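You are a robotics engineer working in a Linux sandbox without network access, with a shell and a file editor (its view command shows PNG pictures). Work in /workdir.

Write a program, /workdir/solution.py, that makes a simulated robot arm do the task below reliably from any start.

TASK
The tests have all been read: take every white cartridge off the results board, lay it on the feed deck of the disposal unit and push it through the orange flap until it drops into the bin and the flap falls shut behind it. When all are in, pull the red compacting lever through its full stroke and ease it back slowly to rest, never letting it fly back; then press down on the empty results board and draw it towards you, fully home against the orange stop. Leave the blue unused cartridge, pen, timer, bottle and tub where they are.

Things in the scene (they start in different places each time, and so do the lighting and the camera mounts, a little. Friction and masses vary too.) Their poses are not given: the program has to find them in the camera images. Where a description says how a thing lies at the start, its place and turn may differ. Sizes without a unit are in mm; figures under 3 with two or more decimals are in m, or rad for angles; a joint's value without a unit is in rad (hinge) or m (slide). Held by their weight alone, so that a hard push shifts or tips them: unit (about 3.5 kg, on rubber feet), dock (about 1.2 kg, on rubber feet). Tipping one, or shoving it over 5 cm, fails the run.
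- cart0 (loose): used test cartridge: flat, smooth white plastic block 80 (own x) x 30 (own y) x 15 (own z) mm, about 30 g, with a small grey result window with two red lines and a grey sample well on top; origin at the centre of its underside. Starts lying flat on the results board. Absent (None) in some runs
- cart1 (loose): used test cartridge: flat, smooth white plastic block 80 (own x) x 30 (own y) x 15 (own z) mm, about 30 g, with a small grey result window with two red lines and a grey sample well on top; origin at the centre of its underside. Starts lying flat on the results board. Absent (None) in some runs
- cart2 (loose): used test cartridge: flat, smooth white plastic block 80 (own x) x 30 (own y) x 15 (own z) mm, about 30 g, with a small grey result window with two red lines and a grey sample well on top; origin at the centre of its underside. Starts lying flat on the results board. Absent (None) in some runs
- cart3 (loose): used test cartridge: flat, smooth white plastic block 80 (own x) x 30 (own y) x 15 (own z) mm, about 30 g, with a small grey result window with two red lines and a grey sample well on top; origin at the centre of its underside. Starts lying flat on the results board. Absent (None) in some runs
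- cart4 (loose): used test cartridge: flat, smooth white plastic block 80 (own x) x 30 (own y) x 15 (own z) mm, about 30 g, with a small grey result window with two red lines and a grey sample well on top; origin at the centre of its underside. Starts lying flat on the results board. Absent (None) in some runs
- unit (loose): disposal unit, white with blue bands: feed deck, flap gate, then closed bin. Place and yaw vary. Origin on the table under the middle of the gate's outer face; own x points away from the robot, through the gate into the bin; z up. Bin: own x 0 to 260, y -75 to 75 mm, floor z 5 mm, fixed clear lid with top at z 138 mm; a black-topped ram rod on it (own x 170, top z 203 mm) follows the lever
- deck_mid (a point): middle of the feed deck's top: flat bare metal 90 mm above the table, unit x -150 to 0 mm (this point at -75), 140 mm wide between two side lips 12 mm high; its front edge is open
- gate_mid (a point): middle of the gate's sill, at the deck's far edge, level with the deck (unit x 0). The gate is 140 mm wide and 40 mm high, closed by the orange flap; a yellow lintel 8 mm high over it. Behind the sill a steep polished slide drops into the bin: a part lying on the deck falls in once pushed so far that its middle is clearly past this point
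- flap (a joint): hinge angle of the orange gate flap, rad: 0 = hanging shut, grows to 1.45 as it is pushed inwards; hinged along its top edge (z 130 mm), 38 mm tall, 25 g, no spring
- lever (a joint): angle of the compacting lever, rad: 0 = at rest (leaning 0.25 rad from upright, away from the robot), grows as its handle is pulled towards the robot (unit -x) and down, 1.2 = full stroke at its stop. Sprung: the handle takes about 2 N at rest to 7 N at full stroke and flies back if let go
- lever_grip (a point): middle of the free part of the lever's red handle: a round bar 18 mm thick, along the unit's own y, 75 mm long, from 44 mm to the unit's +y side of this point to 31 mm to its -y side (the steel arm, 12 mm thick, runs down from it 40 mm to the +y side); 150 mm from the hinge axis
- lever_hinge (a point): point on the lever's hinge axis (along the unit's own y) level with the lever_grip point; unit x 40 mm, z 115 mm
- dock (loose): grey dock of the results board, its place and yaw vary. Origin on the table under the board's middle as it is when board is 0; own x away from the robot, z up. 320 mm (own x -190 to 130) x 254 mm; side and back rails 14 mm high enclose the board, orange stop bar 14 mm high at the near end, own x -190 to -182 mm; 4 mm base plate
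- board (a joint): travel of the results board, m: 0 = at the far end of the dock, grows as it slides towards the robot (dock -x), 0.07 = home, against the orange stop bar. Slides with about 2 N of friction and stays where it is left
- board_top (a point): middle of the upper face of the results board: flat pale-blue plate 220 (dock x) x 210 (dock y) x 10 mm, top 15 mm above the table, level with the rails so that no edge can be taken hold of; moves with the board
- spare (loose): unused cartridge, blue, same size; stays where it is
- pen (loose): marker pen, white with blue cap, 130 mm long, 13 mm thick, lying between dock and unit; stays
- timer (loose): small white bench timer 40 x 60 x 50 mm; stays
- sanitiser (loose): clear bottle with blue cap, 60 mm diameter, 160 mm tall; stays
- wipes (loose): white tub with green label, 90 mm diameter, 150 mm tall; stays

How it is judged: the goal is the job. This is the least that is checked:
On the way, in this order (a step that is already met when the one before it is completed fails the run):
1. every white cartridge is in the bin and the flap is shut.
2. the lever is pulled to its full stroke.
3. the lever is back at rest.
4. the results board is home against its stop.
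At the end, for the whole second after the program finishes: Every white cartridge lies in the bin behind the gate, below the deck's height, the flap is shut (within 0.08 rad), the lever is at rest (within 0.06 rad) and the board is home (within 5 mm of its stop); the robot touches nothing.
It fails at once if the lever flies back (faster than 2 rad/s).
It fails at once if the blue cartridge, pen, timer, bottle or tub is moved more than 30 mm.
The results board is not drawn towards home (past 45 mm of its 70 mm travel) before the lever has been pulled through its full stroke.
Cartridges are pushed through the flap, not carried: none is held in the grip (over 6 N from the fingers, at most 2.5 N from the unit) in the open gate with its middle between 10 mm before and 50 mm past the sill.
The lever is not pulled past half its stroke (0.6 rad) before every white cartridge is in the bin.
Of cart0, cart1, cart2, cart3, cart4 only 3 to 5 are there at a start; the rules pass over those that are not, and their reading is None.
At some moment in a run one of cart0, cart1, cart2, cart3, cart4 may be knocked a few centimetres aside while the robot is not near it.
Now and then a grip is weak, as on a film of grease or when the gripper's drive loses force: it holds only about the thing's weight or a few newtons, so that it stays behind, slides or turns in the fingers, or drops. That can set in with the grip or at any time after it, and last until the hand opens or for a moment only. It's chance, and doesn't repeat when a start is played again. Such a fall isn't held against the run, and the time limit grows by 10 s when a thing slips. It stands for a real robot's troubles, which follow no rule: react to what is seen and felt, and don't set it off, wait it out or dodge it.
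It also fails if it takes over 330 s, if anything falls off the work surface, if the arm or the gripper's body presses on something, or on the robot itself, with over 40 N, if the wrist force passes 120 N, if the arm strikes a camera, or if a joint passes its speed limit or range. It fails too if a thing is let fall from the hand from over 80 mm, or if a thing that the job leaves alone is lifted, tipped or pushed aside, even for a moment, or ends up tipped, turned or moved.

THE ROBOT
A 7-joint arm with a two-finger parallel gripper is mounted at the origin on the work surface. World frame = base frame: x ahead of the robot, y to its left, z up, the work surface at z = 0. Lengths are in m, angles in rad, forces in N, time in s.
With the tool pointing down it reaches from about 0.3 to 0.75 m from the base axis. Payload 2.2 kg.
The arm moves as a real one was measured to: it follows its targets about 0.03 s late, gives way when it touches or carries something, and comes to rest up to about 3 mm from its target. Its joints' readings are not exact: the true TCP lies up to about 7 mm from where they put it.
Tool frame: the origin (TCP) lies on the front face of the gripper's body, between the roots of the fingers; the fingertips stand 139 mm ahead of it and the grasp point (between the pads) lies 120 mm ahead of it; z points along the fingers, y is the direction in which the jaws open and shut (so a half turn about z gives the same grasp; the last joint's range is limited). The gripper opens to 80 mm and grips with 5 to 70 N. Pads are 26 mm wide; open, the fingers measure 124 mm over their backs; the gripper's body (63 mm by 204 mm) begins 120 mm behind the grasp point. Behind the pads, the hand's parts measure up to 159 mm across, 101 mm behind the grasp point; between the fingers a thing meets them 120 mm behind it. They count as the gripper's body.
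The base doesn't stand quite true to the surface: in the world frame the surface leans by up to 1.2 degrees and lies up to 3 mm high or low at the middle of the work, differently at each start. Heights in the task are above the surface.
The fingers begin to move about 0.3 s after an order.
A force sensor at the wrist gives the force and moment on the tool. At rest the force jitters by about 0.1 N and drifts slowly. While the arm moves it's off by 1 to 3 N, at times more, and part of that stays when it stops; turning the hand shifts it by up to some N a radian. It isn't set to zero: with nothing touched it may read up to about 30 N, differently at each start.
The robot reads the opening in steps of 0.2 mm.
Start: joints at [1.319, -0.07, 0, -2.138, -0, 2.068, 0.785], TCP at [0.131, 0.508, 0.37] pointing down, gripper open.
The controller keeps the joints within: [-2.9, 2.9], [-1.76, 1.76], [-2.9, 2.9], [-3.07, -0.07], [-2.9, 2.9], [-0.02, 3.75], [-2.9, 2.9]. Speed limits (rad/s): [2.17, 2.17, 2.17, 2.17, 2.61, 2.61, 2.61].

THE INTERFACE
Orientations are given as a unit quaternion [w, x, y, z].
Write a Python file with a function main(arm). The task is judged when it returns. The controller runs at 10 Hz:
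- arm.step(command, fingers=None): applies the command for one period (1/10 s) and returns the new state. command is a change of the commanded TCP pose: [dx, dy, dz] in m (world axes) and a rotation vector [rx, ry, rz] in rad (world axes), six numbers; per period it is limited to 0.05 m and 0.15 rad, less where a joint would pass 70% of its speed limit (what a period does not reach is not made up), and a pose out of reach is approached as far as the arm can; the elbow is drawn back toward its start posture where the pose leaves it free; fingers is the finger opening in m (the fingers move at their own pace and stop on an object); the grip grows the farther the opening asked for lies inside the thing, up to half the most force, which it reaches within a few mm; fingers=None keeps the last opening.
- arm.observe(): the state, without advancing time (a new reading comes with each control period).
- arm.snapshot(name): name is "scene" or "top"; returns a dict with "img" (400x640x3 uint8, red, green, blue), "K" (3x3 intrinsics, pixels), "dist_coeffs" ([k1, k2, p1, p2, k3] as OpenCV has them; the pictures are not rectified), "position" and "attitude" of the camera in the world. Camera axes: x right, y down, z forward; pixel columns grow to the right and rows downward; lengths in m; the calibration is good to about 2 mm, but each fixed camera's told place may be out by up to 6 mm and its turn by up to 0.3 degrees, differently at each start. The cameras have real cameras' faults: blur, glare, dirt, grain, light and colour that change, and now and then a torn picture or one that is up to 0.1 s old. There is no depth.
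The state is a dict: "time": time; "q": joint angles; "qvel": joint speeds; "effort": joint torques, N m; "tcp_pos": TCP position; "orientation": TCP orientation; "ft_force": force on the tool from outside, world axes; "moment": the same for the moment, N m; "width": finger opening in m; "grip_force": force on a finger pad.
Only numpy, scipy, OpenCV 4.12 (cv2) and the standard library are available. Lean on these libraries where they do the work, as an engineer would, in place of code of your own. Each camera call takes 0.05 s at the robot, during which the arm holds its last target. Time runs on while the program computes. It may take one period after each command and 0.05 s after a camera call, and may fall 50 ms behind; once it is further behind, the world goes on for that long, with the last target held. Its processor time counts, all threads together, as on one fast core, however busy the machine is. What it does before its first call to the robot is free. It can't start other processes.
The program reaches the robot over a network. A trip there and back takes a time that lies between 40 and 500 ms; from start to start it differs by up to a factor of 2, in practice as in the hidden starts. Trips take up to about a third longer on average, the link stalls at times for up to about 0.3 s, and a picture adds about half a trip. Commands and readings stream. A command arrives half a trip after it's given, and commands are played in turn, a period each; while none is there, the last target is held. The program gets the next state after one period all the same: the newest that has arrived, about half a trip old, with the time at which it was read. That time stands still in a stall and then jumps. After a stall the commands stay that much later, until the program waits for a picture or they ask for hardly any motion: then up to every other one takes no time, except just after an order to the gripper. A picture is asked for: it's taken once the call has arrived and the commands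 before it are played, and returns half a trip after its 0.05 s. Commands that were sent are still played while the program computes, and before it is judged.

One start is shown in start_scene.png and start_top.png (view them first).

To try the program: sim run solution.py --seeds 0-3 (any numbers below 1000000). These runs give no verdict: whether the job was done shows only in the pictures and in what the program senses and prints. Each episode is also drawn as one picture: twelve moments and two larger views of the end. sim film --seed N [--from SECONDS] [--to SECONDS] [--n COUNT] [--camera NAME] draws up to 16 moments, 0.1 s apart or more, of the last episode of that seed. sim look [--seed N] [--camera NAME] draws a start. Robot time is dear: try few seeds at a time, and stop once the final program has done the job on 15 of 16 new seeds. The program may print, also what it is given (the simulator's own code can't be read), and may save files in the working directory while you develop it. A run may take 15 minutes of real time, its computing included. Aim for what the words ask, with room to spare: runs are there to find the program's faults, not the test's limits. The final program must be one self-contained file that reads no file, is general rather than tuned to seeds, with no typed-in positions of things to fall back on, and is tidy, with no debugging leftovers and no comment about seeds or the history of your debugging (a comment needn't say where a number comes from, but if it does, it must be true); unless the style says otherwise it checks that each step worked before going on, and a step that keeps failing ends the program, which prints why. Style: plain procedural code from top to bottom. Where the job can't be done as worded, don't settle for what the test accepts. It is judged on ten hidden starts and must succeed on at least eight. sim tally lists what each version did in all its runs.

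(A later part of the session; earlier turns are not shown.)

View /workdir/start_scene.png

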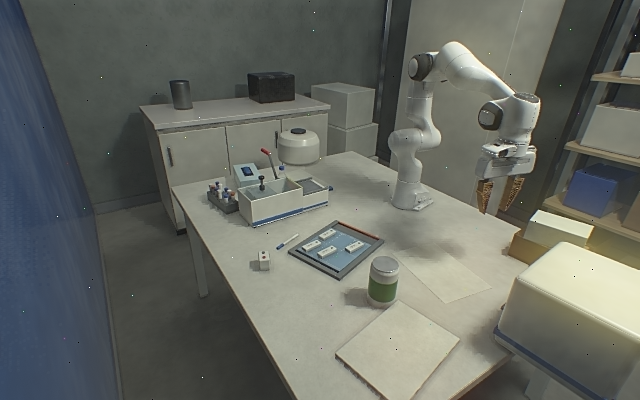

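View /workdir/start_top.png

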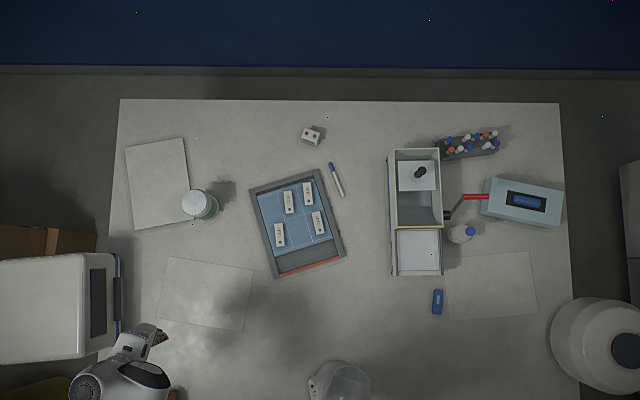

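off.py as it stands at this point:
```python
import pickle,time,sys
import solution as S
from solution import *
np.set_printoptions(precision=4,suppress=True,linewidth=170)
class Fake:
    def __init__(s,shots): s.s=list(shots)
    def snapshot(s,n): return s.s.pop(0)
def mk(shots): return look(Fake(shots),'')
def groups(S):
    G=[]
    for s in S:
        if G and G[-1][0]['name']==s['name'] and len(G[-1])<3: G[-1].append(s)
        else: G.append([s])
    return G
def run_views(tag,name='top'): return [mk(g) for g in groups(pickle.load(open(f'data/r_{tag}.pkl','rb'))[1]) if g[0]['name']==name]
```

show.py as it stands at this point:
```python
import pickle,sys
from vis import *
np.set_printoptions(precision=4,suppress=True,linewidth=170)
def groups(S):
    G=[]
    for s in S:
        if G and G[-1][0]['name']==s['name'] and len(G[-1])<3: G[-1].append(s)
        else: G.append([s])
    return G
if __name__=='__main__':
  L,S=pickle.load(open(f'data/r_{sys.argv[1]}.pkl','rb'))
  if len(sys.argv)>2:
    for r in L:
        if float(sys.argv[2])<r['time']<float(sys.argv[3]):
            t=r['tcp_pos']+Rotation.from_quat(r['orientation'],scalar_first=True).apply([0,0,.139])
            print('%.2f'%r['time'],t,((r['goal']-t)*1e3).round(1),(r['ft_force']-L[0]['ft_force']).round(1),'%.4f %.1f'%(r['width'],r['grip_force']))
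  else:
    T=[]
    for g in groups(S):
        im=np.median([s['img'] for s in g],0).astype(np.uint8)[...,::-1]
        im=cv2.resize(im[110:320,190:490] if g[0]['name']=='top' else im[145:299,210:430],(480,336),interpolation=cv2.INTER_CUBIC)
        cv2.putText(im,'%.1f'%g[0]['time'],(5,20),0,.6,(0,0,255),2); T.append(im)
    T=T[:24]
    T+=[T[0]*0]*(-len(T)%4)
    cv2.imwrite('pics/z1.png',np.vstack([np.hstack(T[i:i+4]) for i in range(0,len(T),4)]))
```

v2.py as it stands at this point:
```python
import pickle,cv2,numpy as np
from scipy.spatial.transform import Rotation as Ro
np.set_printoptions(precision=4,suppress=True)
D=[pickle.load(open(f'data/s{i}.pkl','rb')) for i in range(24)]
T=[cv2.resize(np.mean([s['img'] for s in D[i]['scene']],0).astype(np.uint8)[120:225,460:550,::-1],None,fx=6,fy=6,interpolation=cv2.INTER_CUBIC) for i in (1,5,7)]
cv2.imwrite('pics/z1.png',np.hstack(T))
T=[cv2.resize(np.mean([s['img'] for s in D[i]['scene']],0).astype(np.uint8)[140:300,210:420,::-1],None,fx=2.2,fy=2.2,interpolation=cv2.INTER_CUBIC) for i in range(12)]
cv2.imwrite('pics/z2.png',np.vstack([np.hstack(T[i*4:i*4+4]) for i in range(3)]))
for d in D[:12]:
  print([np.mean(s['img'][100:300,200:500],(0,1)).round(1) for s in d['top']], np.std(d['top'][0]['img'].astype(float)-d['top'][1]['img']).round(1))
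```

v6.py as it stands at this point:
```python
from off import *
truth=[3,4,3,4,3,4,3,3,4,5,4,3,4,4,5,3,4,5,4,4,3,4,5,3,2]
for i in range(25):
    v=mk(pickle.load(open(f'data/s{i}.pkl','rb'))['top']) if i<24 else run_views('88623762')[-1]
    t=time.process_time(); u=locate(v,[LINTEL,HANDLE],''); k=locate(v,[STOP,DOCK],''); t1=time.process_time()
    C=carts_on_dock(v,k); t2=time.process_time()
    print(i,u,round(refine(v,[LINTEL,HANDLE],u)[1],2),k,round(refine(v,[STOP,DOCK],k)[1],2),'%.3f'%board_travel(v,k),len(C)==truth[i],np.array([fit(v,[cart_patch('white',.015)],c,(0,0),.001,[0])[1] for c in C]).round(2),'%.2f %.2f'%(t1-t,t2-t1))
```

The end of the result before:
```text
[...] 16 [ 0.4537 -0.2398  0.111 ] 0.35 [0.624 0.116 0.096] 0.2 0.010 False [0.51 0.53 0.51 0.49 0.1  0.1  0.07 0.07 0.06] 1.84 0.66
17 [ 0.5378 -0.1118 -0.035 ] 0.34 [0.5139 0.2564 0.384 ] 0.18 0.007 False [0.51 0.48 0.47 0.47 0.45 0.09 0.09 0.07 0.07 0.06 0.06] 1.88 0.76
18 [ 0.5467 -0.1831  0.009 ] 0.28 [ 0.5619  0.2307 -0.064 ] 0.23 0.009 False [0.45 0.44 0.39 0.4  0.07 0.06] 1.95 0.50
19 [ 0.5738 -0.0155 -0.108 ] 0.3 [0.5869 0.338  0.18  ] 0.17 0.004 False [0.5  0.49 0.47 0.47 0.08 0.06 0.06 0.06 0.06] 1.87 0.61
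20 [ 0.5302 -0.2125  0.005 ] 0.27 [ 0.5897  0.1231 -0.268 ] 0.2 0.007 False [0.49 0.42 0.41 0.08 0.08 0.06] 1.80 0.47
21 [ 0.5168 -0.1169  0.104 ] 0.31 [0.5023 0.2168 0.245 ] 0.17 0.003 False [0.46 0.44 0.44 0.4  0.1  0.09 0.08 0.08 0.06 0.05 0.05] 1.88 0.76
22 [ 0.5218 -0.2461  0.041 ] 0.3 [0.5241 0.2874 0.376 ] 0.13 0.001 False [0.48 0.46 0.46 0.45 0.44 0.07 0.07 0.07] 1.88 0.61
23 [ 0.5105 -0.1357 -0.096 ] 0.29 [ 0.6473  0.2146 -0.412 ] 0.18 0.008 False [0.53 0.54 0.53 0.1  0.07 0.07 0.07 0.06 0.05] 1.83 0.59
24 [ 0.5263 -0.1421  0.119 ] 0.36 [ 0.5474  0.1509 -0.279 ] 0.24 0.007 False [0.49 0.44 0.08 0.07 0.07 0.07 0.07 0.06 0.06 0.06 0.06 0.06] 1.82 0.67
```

```bash
cd /workdir; cat > e2.py <<'E'

def main(arm):
    s=arm.observe(); target.update(tip=hand_tip(s),rot=hand_rot(s))
    v=look(arm,'top'); look(arm,'scene'); unit=locate(v,[LINTEL,HANDLE],''); dock=locate(v,[STOP,DOCK],'')
    move(arm,np.array([.33,.25,.24]),hand(.6))
    shift,z=feel_unit(arm,unit); u=unit+shift
    for j in range(3):
        v=stand_back(arm); look(arm,'scene'); C=carts_on_dock(v,dock)
        plan=max((plan_grasp(c,.015,unit_blocks(unit)+[(o,.08,.03,.03) for o in C if o is not c]) for c in C),key=lambda p:p['merit'])
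        if not pick(arm,plan,shift,z): continue
        if j==0:
            rise(arm,.125); move(arm,to_world(u,-.07,.2,.125)); move(arm,to_world(u,-.17,.13,.09),hand(.5)); set_fingers(arm,.05)
        elif j==1:
            lay_on_deck(arm,u,z,-.03,0); move(arm,to_world(u,-.14,-.03,z+.005)); set_fingers(arm,.01); move(arm,to_world(u,-.058,-.03,z+.005),speed=.05); move(arm,to_world(u,-.08,-.03,z+.005))
        else:
            rise(arm,.125); move(arm,to_world(u,-.09,.2,.125)); move(arm,to_world(u,-.09,.02,.125),hand(.7)); set_fingers(arm,.05)
    stand_back(arm); look(arm,'scene')
    if len(carts_on_dock(v,dock))==1:
        compact(arm,unit,shift,z); draw_board_home(arm,dock,shift,z)
E
cat solution.py e2.py log.py > dev.py; time sim run dev.py --seeds 8,9,11
```

```text
seed 8: ran (107.33 s, 1.79 s of it while the program computed)
  peaks (forces smoothed over 0.04 s; joint_speed as a share of its limit): {'wrist_N': 12.1, 'joint_speed': 0.42}
  printed:
    25.2 feel_unit (array([0.0015, 0.0077, 0.    ]), np.float64(0.09205056038477147)) 
    43.8 pick True along 0.00 open 0.052 room 0.0110
    67.2 pick True along 0.00 open 0.052 room 0.0110
    75.8 lay_on_deck True 
    98.5 pick False along 0.00 open 0.046 room -0.0085
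    log 74802153
seed 9: ran (111.72 s, 2.06 s of it while the program computed)
  peaks (forces smoothed over 0.04 s; joint_speed as a share of its limit): {'wrist_N': 10.35, 'joint_speed': 0.54}
  printed:
    23.5 feel_unit (array([-0.0045, -0.0005, -0.    ]), np.float64(0.09386838730767544)) 
    43.0 pick True along 0.00 open 0.052 room 0.0110
    65.8 pick True along 0.00 open 0.052 room 0.0110
    76.2 lay_on_deck True 
    99.3 pick True along 0.00 open 0.052 room 0.0110
    log 99026303
seed 11: ran (159.69 s, 2.34 s of it while the program computed)
  peaks (forces smoothed over 0.04 s; joint_speed as a share of its limit): {'wrist_N': 15.28, 'joint_speed': 0.53}
  printed:
    25.8 feel_unit (array([ 0.0078, -0.0006,  0.    ]), np.float64(0.08887323769367703)) 
    42.7 pick True along 0.00 open 0.052 room 0.0110
    64.8 pick True along 0.00 open 0.052 room 0.0110
    74.6 lay_on_deck True 
    93.8 pick True along 0.00 open 0.052 room 0.0110
    131.2 stroke_lever True 
    136.2 board_travel 0.01099999999999998 
    158.3 board_travel 0.07100000000000004 
    log 64172872
seed 8 drawn, picture: /workdir/pics/film_28_8.png
seed 9 drawn, picture: /workdir/pics/film_28_9.png
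seed 11 drawn, picture: /workdir/pics/film_28_11.png
3 run

real	3m46.346s
user	0m0.057s
sys	0m0.025s
```

```bash
cd /workdir; cat > show.py <<'E'
from off import *
L,SS=pickle.load(open(f'data/r_{sys.argv[1]}.pkl','rb'))
if len(sys.argv)>2:
    for r in L:
        if float(sys.argv[2])<r['time']<float(sys.argv[3]):
            t=hand_tip(r)
            print('%.2f'%r['time'],t,((r['goal']-t)*1e3).round(1),(r['ft_force']-L[0]['ft_force']).round(1),'%.4f %.1f'%(r['width'],r['grip_force']))
else:
    T=[]
    for g in groups(SS):
        im=np.median([s['img'] for s in g],0).astype(np.uint8)[...,::-1]
        im=cv2.resize(im[110:320,190:490] if g[0]['name']=='top' else im[145:299,210:430],(480,336),interpolation=cv2.INTER_CUBIC)
        cv2.putText(im,'%.1f'%g[0]['time'],(5,20),0,.6,(0,0,255),2); T.append(im)
    T=T[:24]
    T+=[T[0]*0]*(-len(T)%4)
    cv2.imwrite('pics/z1.png',np.vstack([np.hstack(T[i:i+4]) for i in range(0,len(T),4)]))
E
cat > v7.py <<'E'
from off import *
R=[]
for t in ('74802153','99026303','64172872'):
    V=run_views(t); W=run_views(t,'scene')
    f=lambda im:cv2.resize(np.clip(im[...,::-1]*170,0,255).astype(np.uint8),(640,520),interpolation=cv2.INTER_CUBIC)
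    R.append(np.hstack([f(V[3]['img'][135:305,240:450]),f(V[4]['img'][135:305,240:450]),f(W[4]['img'][160:282,240:390])]))
cv2.imwrite('pics/z2.png',np.vstack(R))
E
python3 v7.py; python3 show.py 64172872 111 128 | awk 'NR%3==0';  python3 show.py 64172872 143 154 | awk 'NR%3==0'
```

View /workdir/pics/z2.png

```text
111.29 [ 0.5177 -0.3809  0.2495] [  1.9  -1.3 -14.2] [0.5 0.6 0.6] 0.0499 0.0
111.59 [ 0.5195 -0.3817  0.2345] [ 0.1 -0.5  0.9] [0.3 0.  0.3] 0.0499 0.0
111.89 [ 0.5196 -0.3818  0.2348] [-0.1 -0.3  0.6] [0.3 0.1 0.3] 0.0499 0.0
112.18 [ 0.5196 -0.3818  0.2346] [-0.1 -0.4  0.7] [0.2 0.3 0.2] 0.0499 0.0
112.49 [ 0.5196 -0.3818  0.2346] [-0.1 -0.3  0.7] [0.2 0.  0.3] 0.0499 0.0
112.79 [ 0.5196 -0.3818  0.2346] [-0.1 -0.3  0.7] [0.1 0.2 0.3] 0.0499 0.0
113.08 [ 0.5196 -0.3818  0.2346] [-0.1 -0.3  0.7] [0.2 0.2 0.3] 0.0499 0.0
113.39 [ 0.5196 -0.3819  0.2346] [-0.1 -0.3  0.7] [0.2 0.1 0.3] 0.0499 0.0
113.69 [ 0.5196 -0.3819  0.2346] [-0.1 -0.3  0.7] [0.2 0.1 0.3] 0.0499 0.0
113.99 [ 0.5196 -0.3819  0.2346] [-0.1 -0.3  0.7] [0.  0.2 0.2] 0.0352 0.0
114.29 [ 0.5206 -0.3819  0.235 ] [-1.1 -0.2  0.4] [ 2.  -0.6 -1.2] 0.0150 35.0
114.58 [ 0.5206 -0.3819  0.235 ] [-3.2  0.   1. ] [ 2.2 -0.6 -1. ] 0.0150 35.0
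114.89 [ 0.5188 -0.3817  0.2354] [-6.6  0.4  1.7] [ 2.7 -0.2 -1.3] 0.0150 35.0
115.19 [ 0.5136 -0.3812  0.2367] [-14.8   1.5   2.8] [ 4.  -0.7 -2.8] 0.0150 35.0
115.49 [ 0.4994 -0.3796  0.239 ] [-15.2   1.7   1.4] [ 4.5 -0.9 -3.3] 0.0150 35.0
115.79 [ 0.4853 -0.3781  0.2398] [-15.7   1.9  -0.2] [ 5.1 -0.9 -3.3] 0.0150 35.0
116.09 [ 0.4709 -0.3766  0.2393] [-15.8   2.1  -1.9] [ 5.5 -1.1 -2. ] 0.0150 35.0
116.39 [ 0.4566 -0.375   0.2371] [-15.6   2.2  -3.6] [ 5.6 -2.  -1.7] 0.0150 35.0
116.69 [ 0.4428 -0.3736  0.2335] [-15.4   2.4  -5.4] [ 6.4 -1.9 -1.1] 0.0150 35.0
116.99 [ 0.4292 -0.3721  0.2284] [-14.8   2.5  -7.2] [ 6.5 -1.7  0.1] 0.0150 35.0
117.29 [ 0.4161 -0.3708  0.2218] [-13.8   2.6  -8.8] [ 7.4 -1.7 -0.2] 0.0150 35.0
117.59 [ 0.4041 -0.3695  0.214 ] [-13.    2.7 -10.5] [ 7.1 -1.8  1.2] 0.0150 35.0
117.89 [ 0.3932 -0.3683  0.2049] [-10.7   2.6 -10.5] [ 6.8 -2.2  2.8] 0.0150 35.0
118.19 [ 0.3857 -0.3675  0.1974] [-6.9  2.2 -7.4] [ 6.1 -2.6  4.3] 0.0150 35.0
118.49 [ 0.383  -0.3672  0.1943] [-6.2  2.1 -6.9] [ 6.6 -2.8  3.7] 0.0150 35.0
118.79 [ 0.3809 -0.367   0.1918] [-6.1  2.1 -7.1] [ 6.2 -2.3  4.3] 0.0150 35.0
119.09 [ 0.3788 -0.3668  0.1893] [-6.   2.1 -7.4] [ 6.2 -2.3  4.6] 0.0150 35.0
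119.39 [ 0.3769 -0.3666  0.1868] [-6.   2.1 -7.7] [ 6.1 -2.6  4.8] 0.0150 35.0
119.69 [ 0.3751 -0.3663  0.1844] [-6.   2.1 -8.2] [ 6.9 -3.3  4.5] 0.0150 35.0
119.99 [ 0.3736 -0.3662  0.1823] [-6.2  2.2 -9. ] [ 7.7 -4.3  4.4] 0.0150 35.0
120.29 [ 0.3736 -0.3662  0.1821] [ -7.9   2.4 -11.7] [ 8.  -3.   8.8] 0.0150 35.0
120.59 [ 0.3737 -0.3663  0.1818] [ -8.5   2.6 -12.4] [ 8.8 -2.7 12.6] 0.0150 35.0
120.89 [ 0.3737 -0.3663  0.1818] [ -8.4   2.6 -12.2] [ 8.2 -2.4 12.8] 0.0150 35.0
121.18 [ 0.3737 -0.3663  0.1819] [ -7.3   2.5 -10.1] [ 8.  -2.5 12.5] 0.0150 35.0
121.48 [ 0.3738 -0.3663  0.1821] [-4.6  2.1 -5.7] [ 7.2 -3.3  8.9] 0.0150 35.0
121.79 [ 0.3742 -0.3663  0.1832] [-0.5  1.6 -0.1] [ 5.8 -3.3  3.9] 0.0150 35.0
122.09 [ 0.3782 -0.3668  0.1889] [1.9 1.2 2.6] [ 3.8 -2.6  3.2] 0.0150 35.0
122.39 [ 0.3845 -0.3674  0.1968] [4.1 0.8 4.1] [ 4.9 -4.7  0.6] 0.0150 35.0
122.69 [ 0.3929 -0.3682  0.2056] [6.3 0.4 5. ] [ 4.  -3.9  1.1] 0.0150 35.0
122.98 [ 0.4028 -0.3692  0.2144] [ 9.  -0.1  5.2] [ 3.5 -3.7  0.1] 0.0150 35.0
123.29 [ 0.4153 -0.3705  0.2231] [10.6 -0.5  4.3] [ 1.  -2.9  1.5] 0.0150 35.0
123.59 [ 0.4294 -0.372   0.2305] [11.7 -0.8  3.1] [ 1.1 -2.1  1.3] 0.0150 35.0
123.89 [ 0.4441 -0.3736  0.2358] [12.4 -1.1  1.9] [ 0.8 -1.8  2. ] 0.0150 35.0
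124.18 [ 0.4592 -0.3751  0.2393] [12.3 -1.3  0.5] [ 0.1 -1.3  1.8] 0.0150 35.0
124.49 [ 0.4743 -0.3767  0.2411] [10.9 -1.3 -0.7] [ 0.7 -1.1  2.5] 0.0150 35.0
124.79 [ 0.4877 -0.3782  0.2412] [ 9.4 -1.3 -1.6] [ 0.1 -0.6  2. ] 0.0150 35.0
125.09 [ 0.4992 -0.3795  0.2403] [ 7.5 -1.2 -2. ] [ 0.4 -1.   2. ] 0.0150 35.0
125.39 [ 0.5084 -0.3804  0.2388] [ 5.4 -1.1 -2. ] [ 0.9 -0.2  2.6] 0.0150 35.0
125.69 [ 0.5149 -0.3812  0.2374] [ 3.2 -0.8 -1.7] [ 0.6 -0.6  2.4] 0.0150 35.0
125.99 [ 0.5187 -0.3815  0.2365] [ 0.8 -0.6 -1.1] [ 0.7 -0.6  2.4] 0.0150 35.0
126.29 [ 0.5196 -0.3817  0.2362] [-0.1 -0.5 -0.9] [ 0.7 -0.7  1.9] 0.0150 35.0
126.58 [ 0.5196 -0.3817  0.2362] [-0.1 -0.5 -0.9] [ 0.8 -0.7  2.1] 0.0150 35.0
126.89 [ 0.5197 -0.3814  0.2355] [-0.2 -0.7 -0.2] [ 1.2 -0.7  0.5] 0.0204 0.3
127.19 [ 0.5196 -0.3816  0.235 ] [-0.1 -0.6  0.3] [0.4 0.2 0.3] 0.0497 0.0
127.49 [ 0.5196 -0.3816  0.235 ] [-0.  -0.6  0.3] [0.4 0.1 0.6] 0.0600 0.0
127.79 [ 0.52   -0.3823  0.2403] [-2.7  0.4 17.8] [ 0.4  0.3 -0.5] 0.0600 0.0
143.24 [0.5539 0.1436 0.0335] [-0.2 -0.2  0.3] [0.1 0.  0.4] 0.0199 0.0
143.49 [0.5538 0.1437 0.0334] [-0.1 -0.2  0.5] [ 0.2 -0.   0.6] 0.0199 0.0
143.84 [0.5538 0.1436 0.0334] [-0.1 -0.2  0.5] [ 0.1 -0.2  0.6] 0.0199 0.0
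144.13 [0.5537 0.1437 0.0334] [-0.  -0.2  0.5] [ 0.2 -0.   0.4] 0.0199 0.0
144.43 [0.5537 0.1436 0.0334] [-0.  -0.2  0.5] [ 0.1 -0.1  0.5] 0.0199 0.0
144.74 [0.5537 0.1436 0.0334] [-0.  -0.1  0.5] [ 0.  -0.2  0.5] 0.0199 0.0
145.03 [0.5537 0.1436 0.0334] [-0.  -0.2 -2.5] [ 0.  -0.1  0.5] 0.0199 0.0
145.33 [0.5533 0.1435 0.0315] [ 0.4 -0.1 -5.2] [ 0.1 -0.1  0.2] 0.0199 0.0
145.64 [0.5534 0.1435 0.0266] [ 0.3 -0.1 -4.7] [0.3 0.4 0.3] 0.0199 0.0
145.94 [0.5534 0.1435 0.022 ] [ 0.3 -0.1 -4.6] [-0.   0.2  0.5] 0.0199 0.0
146.23 [0.5534 0.1435 0.0176] [ 0.3 -0.1 -4.8] [0.1 0.1 0.4] 0.0199 0.0
146.54 [0.5535 0.1435 0.0144] [ 0.2 -0.1 -6. ] [-1.  -0.4  4.7] 0.0199 2.2
146.84 [0.5538 0.1435 0.014 ] [-0.1 -0.1 -5.6] [-1.9 -0.5 10.2] 0.0199 4.9
147.14 [0.5538 0.1435 0.014 ] [-0.1 -0.1 -5.7] [-1.8 -0.5 10.5] 0.0199 5.1
147.44 [0.5538 0.1435 0.0139] [-0.1 -0.1 -5.7] [-2.1 -0.4 10.7] 0.0199 5.1
147.74 [0.5537 0.1436 0.0138] [-7.2  0.1 -5.6] [-1.5 -1.  12. ] 0.0199 5.8
148.04 [0.5507 0.1436 0.0138] [-11.4   0.2  -5.3] [ 2.5 -1.  10.6] 0.0199 5.1
148.34 [0.5431 0.1438 0.0137] [-11.    0.3  -5.3] [ 2.1 -0.9 10.3] 0.0199 5.0
148.64 [0.5358 0.144  0.0136] [-11.    0.3  -5.3] [ 2.3 -1.6 10.5] 0.0199 5.0
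148.94 [0.5287 0.1441 0.0135] [-11.1   0.3  -5.2] [ 2.1 -1.4 10.3] 0.0199 5.0
149.24 [0.5214 0.1443 0.0134] [-11.    0.4  -5.2] [ 2.2 -1.  10.6] 0.0199 5.0
149.54 [0.5143 0.1444 0.0132] [-11.1   0.4  -5.1] [ 2.1 -1.9 10.7] 0.0199 5.0
149.84 [0.507  0.1446 0.0132] [-11.1   0.5  -5.1] [ 2.1 -1.2 10.4] 0.0199 5.0
150.14 [0.4998 0.1448 0.013 ] [-11.1   0.5  -5. ] [ 2.  -1.6 10.1] 0.0199 5.0
150.44 [0.493  0.1449 0.013 ] [-4.3  0.4 -5.1] [ 1.5 -1.6 10.5] 0.0199 5.0
150.74 [0.493  0.1449 0.0132] [-1.5  0.1 -0. ] [ 0.9 -1.3  7.7] 0.0199 3.7
151.03 [0.4931 0.1452 0.0147] [-0.1 -0.3  4.8] [0.2 0.  0.3] 0.0199 0.0
151.34 [0.4949 0.1453 0.034 ] [-1.9 -0.4 32.9] [-0.2 -0.  -1.2] 0.0199 0.0
151.63 [0.4951 0.1454 0.1019] [-2.1 -0.4 42.5] [ 0.5 -0.1  0.3] 0.0199 0.0
151.94 [0.4944 0.1452 0.1807] [-1.4 -0.2 25.6] [-0.4  1.2  2.2] 0.0199 0.0
152.24 [0.4939 0.145  0.2199] [-2.3 -2.4  0.1] [ 0.2 -0.1  1.6] 0.0199 0.0
152.54 [0.4857 0.1329 0.2191] [-15.9 -23.4   0.9] [0.5 0.9 0.4] 0.0199 0.0
152.83 [0.4529 0.083  0.2205] [-27.2 -40.3  -0.5] [1.  0.7 0.8] 0.0199 0.0
153.14 [0.3999 0.001  0.2205] [-32.5 -46.9  -0.5] [-1.   0.6  0.8] 0.0199 0.0
153.43 [ 0.3394 -0.09    0.2207] [-34.1 -50.2  -0.7] [0.9 0.6 1.4] 0.0199 0.0
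153.74 [ 0.2771 -0.1833  0.2205] [-26.5 -39.9  -0.5] [-0.8  0.  -0.1] 0.0199 0.0
153.84 [ 0.2592 -0.2097  0.2198] [-46.  -70.2   0.2] [-0.8  0.   1. ] 0.0199 0.0
```

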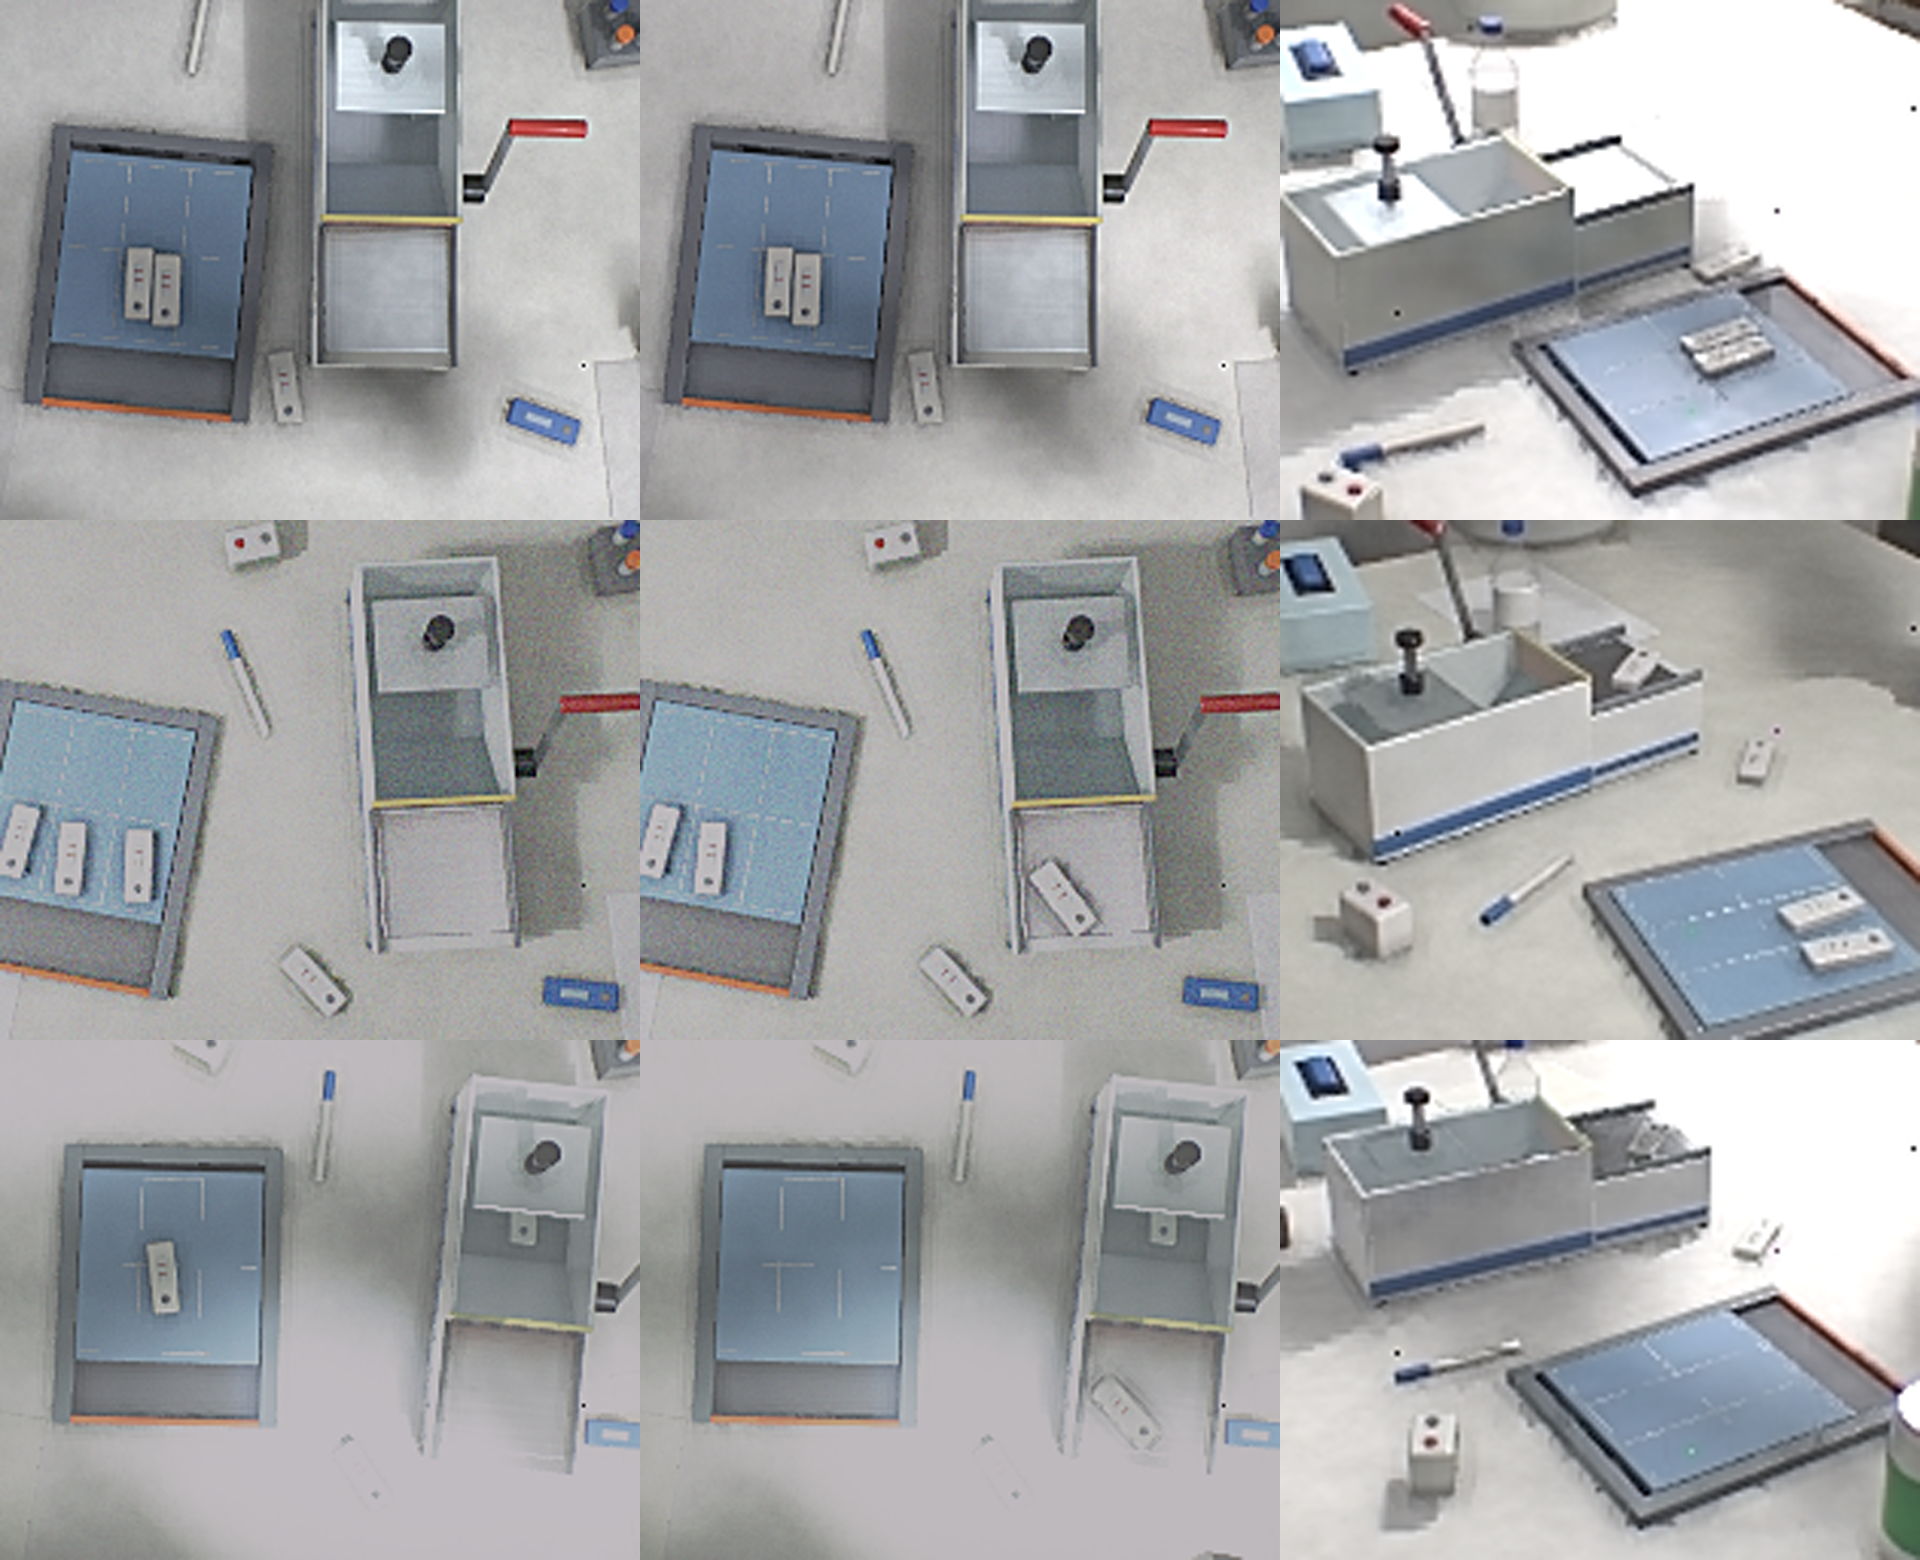

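```bash
cd /workdir; python3 - <<'E'
from off import *
L,S=pickle.load(open('data/r_64172872.pkl','rb'))
for r in L:
    if 112<r['time']<112.8: print(r['time'],r['qvel'],hand_tip(r)*1e3)
E
python3 show.py 99026303 76 84 | awk 'NR%3==0'; sim film --seed 9 --from 78 --to 84 --n 9 --camera scene
cat > v8.py <<'E'
from off import *
def stray(v,ref,unit,floor,mid,reach):
    d=v['img'][...,1]-ref['img'][...,1]
    w=dict(v,white=d,dark=-d); P=[cart_patch('white',floor),('dark',-.025,0,floor+.015,.009,.009)]
    out=[]
    for pats in (P[:1],P):
        x,y=grid(*reach,.003); pk=[]
        m=to_world(unit,*mid,unit[2])
        for yaw in np.linspace(-np.pi,np.pi,48,endpoint=False):
            f=(m[0],m[1],yaw); s=outline_score(w,pats,f,reach,.003); po=to_world(f,x,y,yaw)
            k=(s==cv2.dilate(s,np.ones((7,7))))&(s>.005)&(box_distance(m,2*reach[0],2*reach[1],po)<0)
            if floor==0: k&=(box_distance(to_world(unit,.055,0,unit[2]),.41,.15,po)>0)&(box_distance(to_world(dock,-.03,0,dock[2]),.32,.254,po)>0)
            pk+=zip(s[k],po[k])
        pk.sort(key=lambda p:-p[0]); K=[]
        for s,p in pk[:3000]:
            if len(K)<3 and all(np.hypot(*(p-q)[:2])>.07 for _,q in K): K.append((s,p))
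        out.append((np.array([s for s,_ in K]).round(3),np.r_[to_local(unit,K[0][1]),K[0][1][2]].round(3) if K else 0))
    return out
for t in ('74802153','99026303','64172872'):
    V=run_views(t); unit=locate(V[0],[LINTEL,HANDLE],''); dock=locate(V[0],[STOP,DOCK],'')
    for v in V[3:5]:
        print(t,'bench',*stray(v,V[1],unit,0,(-.05,.1),(.25,.25))); print('   deck',*stray(v,V[1],unit,.09,(-.075,0),(.075,.075)))
E
python3 v8.py
```

```text
112.0833 [ 0.0282  0.0001 -0.0309  0.001   0.0075 -0.0003 -0.0038] [ 519.6264 -381.8352  234.6747]
112.1833 [ 0.0264 -0.0005 -0.0291  0.0004  0.0067 -0.0007 -0.0036] [ 519.6292 -381.8076  234.6316]
112.2917 [ 0.0264  0.     -0.0289 -0.0004  0.0071 -0.0002 -0.0043] [ 519.628  -381.8196  234.6091]
112.3833 [ 0.0239 -0.0016 -0.0269  0.0004  0.0077  0.0012 -0.0045] [ 519.6408 -381.809   234.6207]
112.4917 [ 0.0246 -0.0006 -0.0248  0.0004  0.0065  0.0004 -0.0044] [ 519.6283 -381.8268  234.642 ]
112.5917 [ 0.0241 -0.0004 -0.0258  0.0008  0.0069 -0.0008 -0.0045] [ 519.6319 -381.8311  234.6202]
112.6833 [ 0.0228 -0.0005 -0.0242 -0.0001  0.0054  0.0005 -0.003 ] [ 519.6326 -381.8286  234.6148]
112.7917 [ 0.0219 -0.001  -0.0237 -0.0014  0.0052 -0.0005 -0.0036] [ 519.6333 -381.8326  234.6139]
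76.23 [ 0.4306 -0.1897  0.0958] [-0.4 -0.1  0.7] [-0.2 -0.3 -0.2] 0.0450 0.0
76.54 [ 0.4278 -0.1901  0.0959] [-24.7  -1.7   1.5] [ 1.3 -0.  -0.2] 0.0450 0.0
76.84 [ 0.3862 -0.1924  0.0984] [-22.3  -2.3   0.3] [-0.8 -0.1 -0.4] 0.0450 0.0
77.14 [ 0.3598 -0.1937  0.0992] [ 0.6 -1.3 -0.4] [-0.8 -0.4 -0. ] 0.0450 0.0
77.44 [ 0.3601 -0.1936  0.0993] [ 0.3 -1.4 -0.4] [-0.1 -0.2 -0.1] 0.0433 0.0
77.74 [ 0.36   -0.1939  0.0993] [ 0.4 -1.1 -0.5] [-0.3 -0.2 -0.2] 0.0153 0.0
78.04 [ 0.3598 -0.1941  0.0993] [ 1.3 -0.8 -0.5] [-0.1 -0.2 -0.2] 0.0101 0.0
78.34 [ 0.3622 -0.1938  0.0997] [ 8.9 -0.4 -0.9] [-0.3 -0.   0.1] 0.0101 0.0
78.64 [ 0.3762 -0.1937  0.0994] [13.8  0.9 -0.6] [-0.9 -0.7 -0.7] 0.0101 0.0
78.94 [ 0.3977 -0.1921  0.0992] [14.7  1.  -0.3] [-0.5 -0.3 -0.6] 0.0101 0.0
79.24 [ 0.4197 -0.1905  0.0991] [11.8  0.8 -0.3] [-1.2 -0.2 -0.3] 0.0101 0.1
79.54 [ 0.436  -0.1894  0.0991] [ 5.5  0.4 -0.2] [-0.3 -0.3 -0.3] 0.0101 0.1
79.84 [ 0.4416 -0.189   0.0991] [-10.5  -0.7  -0.2] [-0.5 -0.3 -0.1] 0.0101 0.0
80.14 [ 0.4229 -0.1902  0.0989] [-2.7 -0.4  3.7] [-0.8 -1.1  0.4] 0.0101 0.0
80.44 [ 0.4217 -0.1912  0.1114] [-1.4  0.7 37.5] [-0.7  0.6 -2.4] 0.0101 0.0
80.74 [ 0.4211 -0.191   0.1733] [-0.8  0.5 32.5] [-1.  -1.  -0.7] 0.0101 0.0
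81.04 [ 0.4206 -0.1909  0.2184] [-3.6 -1.2  1.6] [ 0.2 -0.3  1.2] 0.0101 0.0
81.34 [ 0.409  -0.1963  0.2188] [-36.4 -17.9   1.2] [ 1.6  1.1 -0.7] 0.0101 0.0
81.64 [ 0.3471 -0.2277  0.2203] [-50.2 -24.2  -0.3] [0.4 0.2 0.1] 0.0101 0.0
81.94 [ 0.268  -0.2668  0.2205] [-40.3 -19.4  -0.5] [-1.3 -1.2 -0.9] 0.0101 0.0
82.24 [ 0.2111 -0.2947  0.2202] [-11.1  -5.3  -0.2] [-1.3 -0.2 -0.2] 0.0101 0.0
82.53 [ 0.1999 -0.3001  0.2201] [ 0.1  0.1 -0.1] [-0.1 -0.4  0.2] 0.0101 0.0
82.84 [ 0.1996 -0.2994  0.2206] [ 0.4 -0.6 -0.6] [-0.5 -0.4 -0.2] 0.0101 0.0
83.14 [ 0.1995 -0.299   0.2207] [ 0.5 -1.  -0.7] [-0.4 -0.2 -0.1] 0.0101 0.0
83.44 [ 0.1996 -0.299   0.2208] [ 0.4 -1.  -0.8] [-0.4 -0.4 -0.1] 0.0101 0.0
83.74 [ 0.1996 -0.2989  0.2208] [ 0.4 -1.1 -0.8] [-0.4 -0.4 -0. ] 0.0101 0.0
picture: /workdir/pics/part_0_9.png
74802153 bench (array([0.093, 0.034, 0.03 ], dtype=float32), array([-0.175,  0.106, -3.011])) (array([0.185, 0.043, 0.04 ], dtype=float32), array([-0.175,  0.106,  0.131]))
   deck (array([0.022, 0.019, 0.018], dtype=float32), array([-0.012, -0.034, -1.571])) (array([0.033, 0.027, 0.026], dtype=float32), array([-0.146,  0.073, -1.571]))
74802153 bench (array([0.104, 0.034, 0.029], dtype=float32), array([-0.175,  0.106, -3.011])) (array([0.194, 0.05 , 0.047], dtype=float32), array([-0.175,  0.106,  0.131]))
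   deck (array([0.017, 0.015, 0.011], dtype=float32), array([-0.147,  0.053, -1.309])) (array([0.035, 0.026, 0.021], dtype=float32), array([-0.146,  0.073, -1.571]))
99026303 bench (array([0.162, 0.037, 0.028], dtype=float32), array([-0.181,  0.142, -2.356])) (array([0.222, 0.047, 0.045], dtype=float32), array([-0.181,  0.142,  0.785]))
   deck (array([0.024, 0.019, 0.017], dtype=float32), array([-0.081, -0.075, -3.142])) (array([0.029, 0.028, 0.026], dtype=float32), array([-0.041, -0.066, -3.142]))
99026303 bench (array([0.174, 0.052, 0.035], dtype=float32), array([-0.181,  0.142,  0.785])) (array([0.242, 0.087, 0.077], dtype=float32), array([-0.181,  0.142,  0.785]))
   deck (array([0.199, 0.029, 0.028], dtype=float32), array([-0.098,  0.024,  0.654])) (array([0.26 , 0.037, 0.031], dtype=float32), array([-0.096,  0.022,  0.654]))
64172872 bench (array([0.067, 0.044, 0.024], dtype=float32), array([-0.251, -0.129, -1.702])) (array([0.081, 0.042, 0.04 ], dtype=float32), array([-0.248, -0.129, -1.702]))
   deck (array([0.028, 0.021, 0.019], dtype=float32), array([-0.109,  0.005,  0.   ])) (array([0.03 , 0.028, 0.023], dtype=float32), array([-0.13 , -0.055,  1.963]))
64172872 bench (array([0.041, 0.029, 0.025], dtype=float32), array([-0.099, -0.148, -1.571])) (array([0.04 , 0.04 , 0.037], dtype=float32), array([-0.101, -0.127,  1.44 ]))
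   deck (array([0.071, 0.023, 0.021], dtype=float32), array([-0.094,  0.019, -2.356])) (array([0.126, 0.03 , 0.025], dtype=float32), array([-0.094,  0.019,  0.785]))
```

View /workdir/pics/part_0_9.png

```bash
cd /workdir; cat > v9.py <<'E'
from off import *
T=[]
for t,i in (('88623762',1),('88623762',3),('99026303',3),('74802153',3)):
    V=run_views(t); unit=locate(V[0],[LINTEL,HANDLE],'')
    gx,gy=grid(.2,.1,.0005); o=np.clip(sample(V[i],'img',to_world(unit,-gx+.02,-gy,.105))[...,::-1]*170,0,255).astype(np.uint8).copy()
    for x in range(-160,200,20): cv2.line(o,(0,440-2*x),(15,440-2*x),(0,0,255)); cv2.putText(o,str(x),(16,444-2*x),0,.35,(0,0,255))
    T.append(o)
cv2.imwrite('pics/z1.png',np.hstack(T))
# tub distance
for i in range(24):
    d=pickle.load(open(f'data/s{i}.pkl','rb')); v=mk(d['top']); w=mk(d['scene']); k=locate(v,[STOP,DOCK],''); u=locate(v,[LINTEL,HANDLE],'')
    r,g,b=cv2.split(w['img']); m=cv2.morphologyEx(((g-np.maximum(r,b))/(g+.1)>.12).astype(np.uint8),cv2.MORPH_OPEN,np.ones((3,3)))
    n,l,st,c=cv2.connectedComponentsWithStats(m); j=1+st[1:,4].argmax()
    ray=w['axes']@np.r_[cv2.undistortPoints(c[j][None,None],w['K'],w['dist_coeffs'])[0,0],1]; p=w['position']+ray*(.065-w['position'][2])/ray[2]; p[:2]+=.035*ray[:2]/np.hypot(*ray[:2])
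    C=[c for c in carts_on_dock(v,k)]
    ks,sk=refine(w,[STOP,DOCK],k); Cs=carts_on_dock(w,ks)
    print(i,np.array(to_local(k,p)).round(3),'tub %.3f'%min(np.hypot(*(c-p)[:2]) for c in C),'unit y %.3f'%min(to_local(u,c)[1] for c in C),'r %.3f'%max(np.hypot(*c[:2]) for c in C),len(C),len(Cs),ks-k,round(sk,2),np.array([fit(w,[cart_patch('white',.012)],c,(.004,.004),.001,[0])[1] for c in Cs]).round(2))
E
python3 v9.py
```

View /workdir/pics/z1.png

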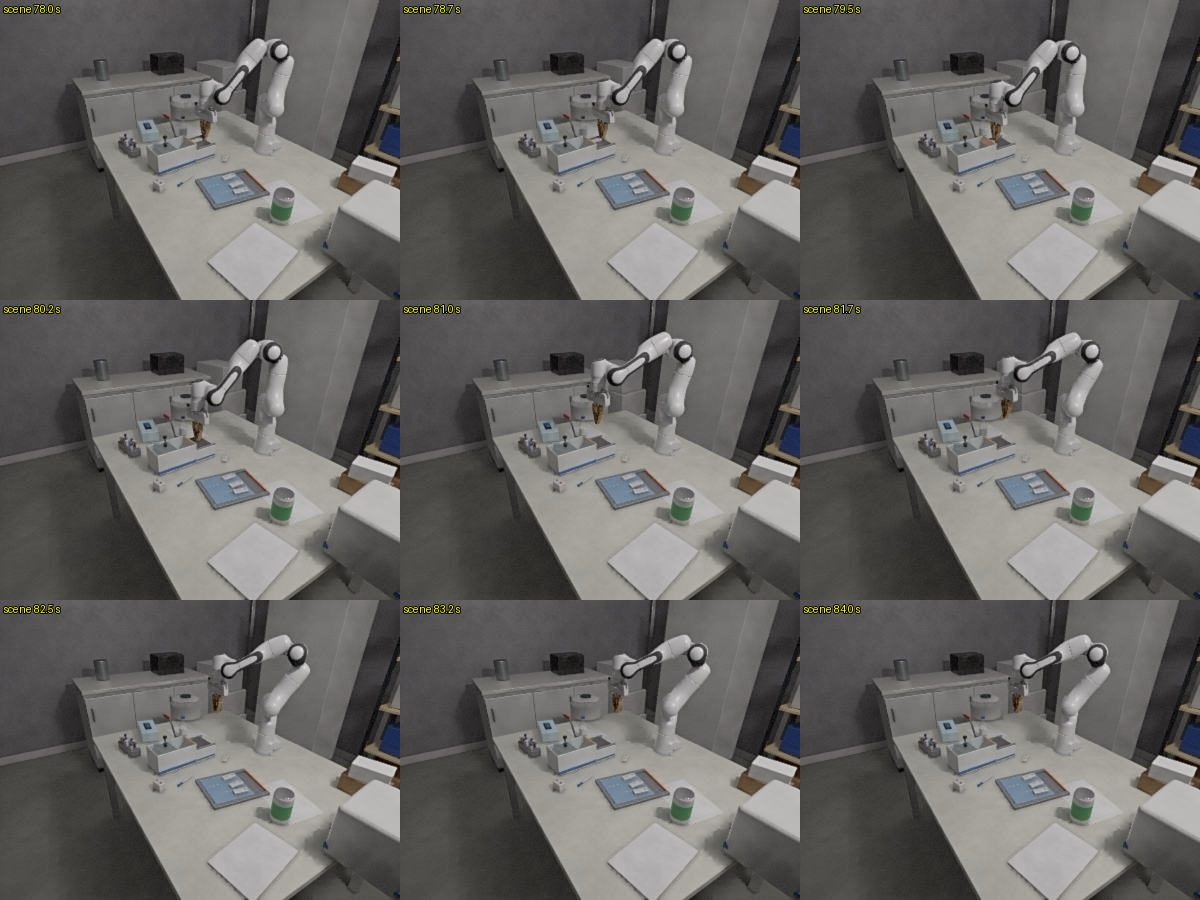

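```text
0 [0.008 0.253] tub 0.251 unit y 0.245 r 0.678 3 3 [0.002  0.0003 0.03  ] 0.08 [0.39 0.37 0.36]
1 [-0.139  0.3  ] tub 0.249 unit y 0.206 r 0.612 4 4 [ 0.0152 -0.0012  0.004 ] 0.07 [0.33 0.34 0.34 0.33]
2 [-0.242  0.186] tub 0.268 unit y 0.304 r 0.669 3 3 [-0.0016  0.0102  0.012 ] 0.09 [0.31 0.32 0.3 ]
3 [-0.034  0.272] tub 0.205 unit y 0.440 r 0.640 4 4 [0.0129 0.0171 0.008 ] 0.12 [0.39 0.38 0.35 0.35]
4 [-0.073  0.203] tub 0.140 unit y 0.323 r 0.665 3 4 [ 0.0015 -0.021  -0.049 ] 0.04 [0.36 0.31 0.24 0.16]
5 [-0.147  0.189] tub 0.151 unit y 0.253 r 0.682 4 5 [ 0.005  -0.0008  0.038 ] 0.12 [0.46 0.45 0.44 0.39 0.13]
6 [-0.084  0.215] tub 0.220 unit y 0.285 r 0.684 3 4 [ 0.0075 -0.0071 -0.004 ] 0.05 [0.37 0.3  0.24 0.14]
7 [-0.106  0.259] tub 0.265 unit y 0.285 r 0.679 3 3 [-0.0024  0.0069  0.011 ] 0.1 [0.37 0.36 0.31]
8 [-0.046  0.321] tub 0.325 unit y 0.179 r 0.587 4 6 [ 0.0146  0.0091 -0.011 ] 0.08 [0.47 0.44 0.41 0.4  0.18 0.13]
9 [-0.143  0.311] tub 0.258 unit y 0.310 r 0.595 5 5 [0.0011 0.0008 0.015 ] 0.08 [0.38 0.35 0.34 0.34 0.33]
10 [-0.146  0.245] tub 0.197 unit y 0.278 r 0.613 4 4 [ 0.0103  0.0099 -0.019 ] 0.05 [0.46 0.45 0.39 0.41]
11 [-0.053  0.272] tub 0.278 unit y 0.314 r 0.601 3 3 [ 0.015  -0.0208 -0.026 ] 0.07 [0.43 0.37 0.35]
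12 [0.037 0.191] tub 0.151 unit y 0.231 r 0.654 4 4 [0.0132 0.002  0.    ] 0.06 [0.45 0.44 0.43 0.39]
13 [-0.008  0.272] tub 0.204 unit y 0.225 r 0.641 4 4 [-0.0061 -0.008   0.    ] 0.07 [0.35 0.34 0.34 0.34]
14 [0.041 0.243] tub 0.190 unit y 0.454 r 0.629 5 5 [ 0.0162  0.0136 -0.004 ] 0.12 [0.38 0.34 0.32 0.34 0.32]
15 [-0.075  0.319] tub 0.350 unit y 0.186 r 0.562 3 3 [0.0103 0.0185 0.    ] 0.11 [0.38 0.35 0.34]
Traceback (most recent call last):
  File "/workdir/v9.py", line 13, in <module>
    n,l,st,c=cv2.connectedComponentsWithStats(m); j=1+st[1:,4].argmax()
                                                      ~~~~~~~~~~~~~~~^^
ValueError: attempt to get argmax of an empty sequence
```

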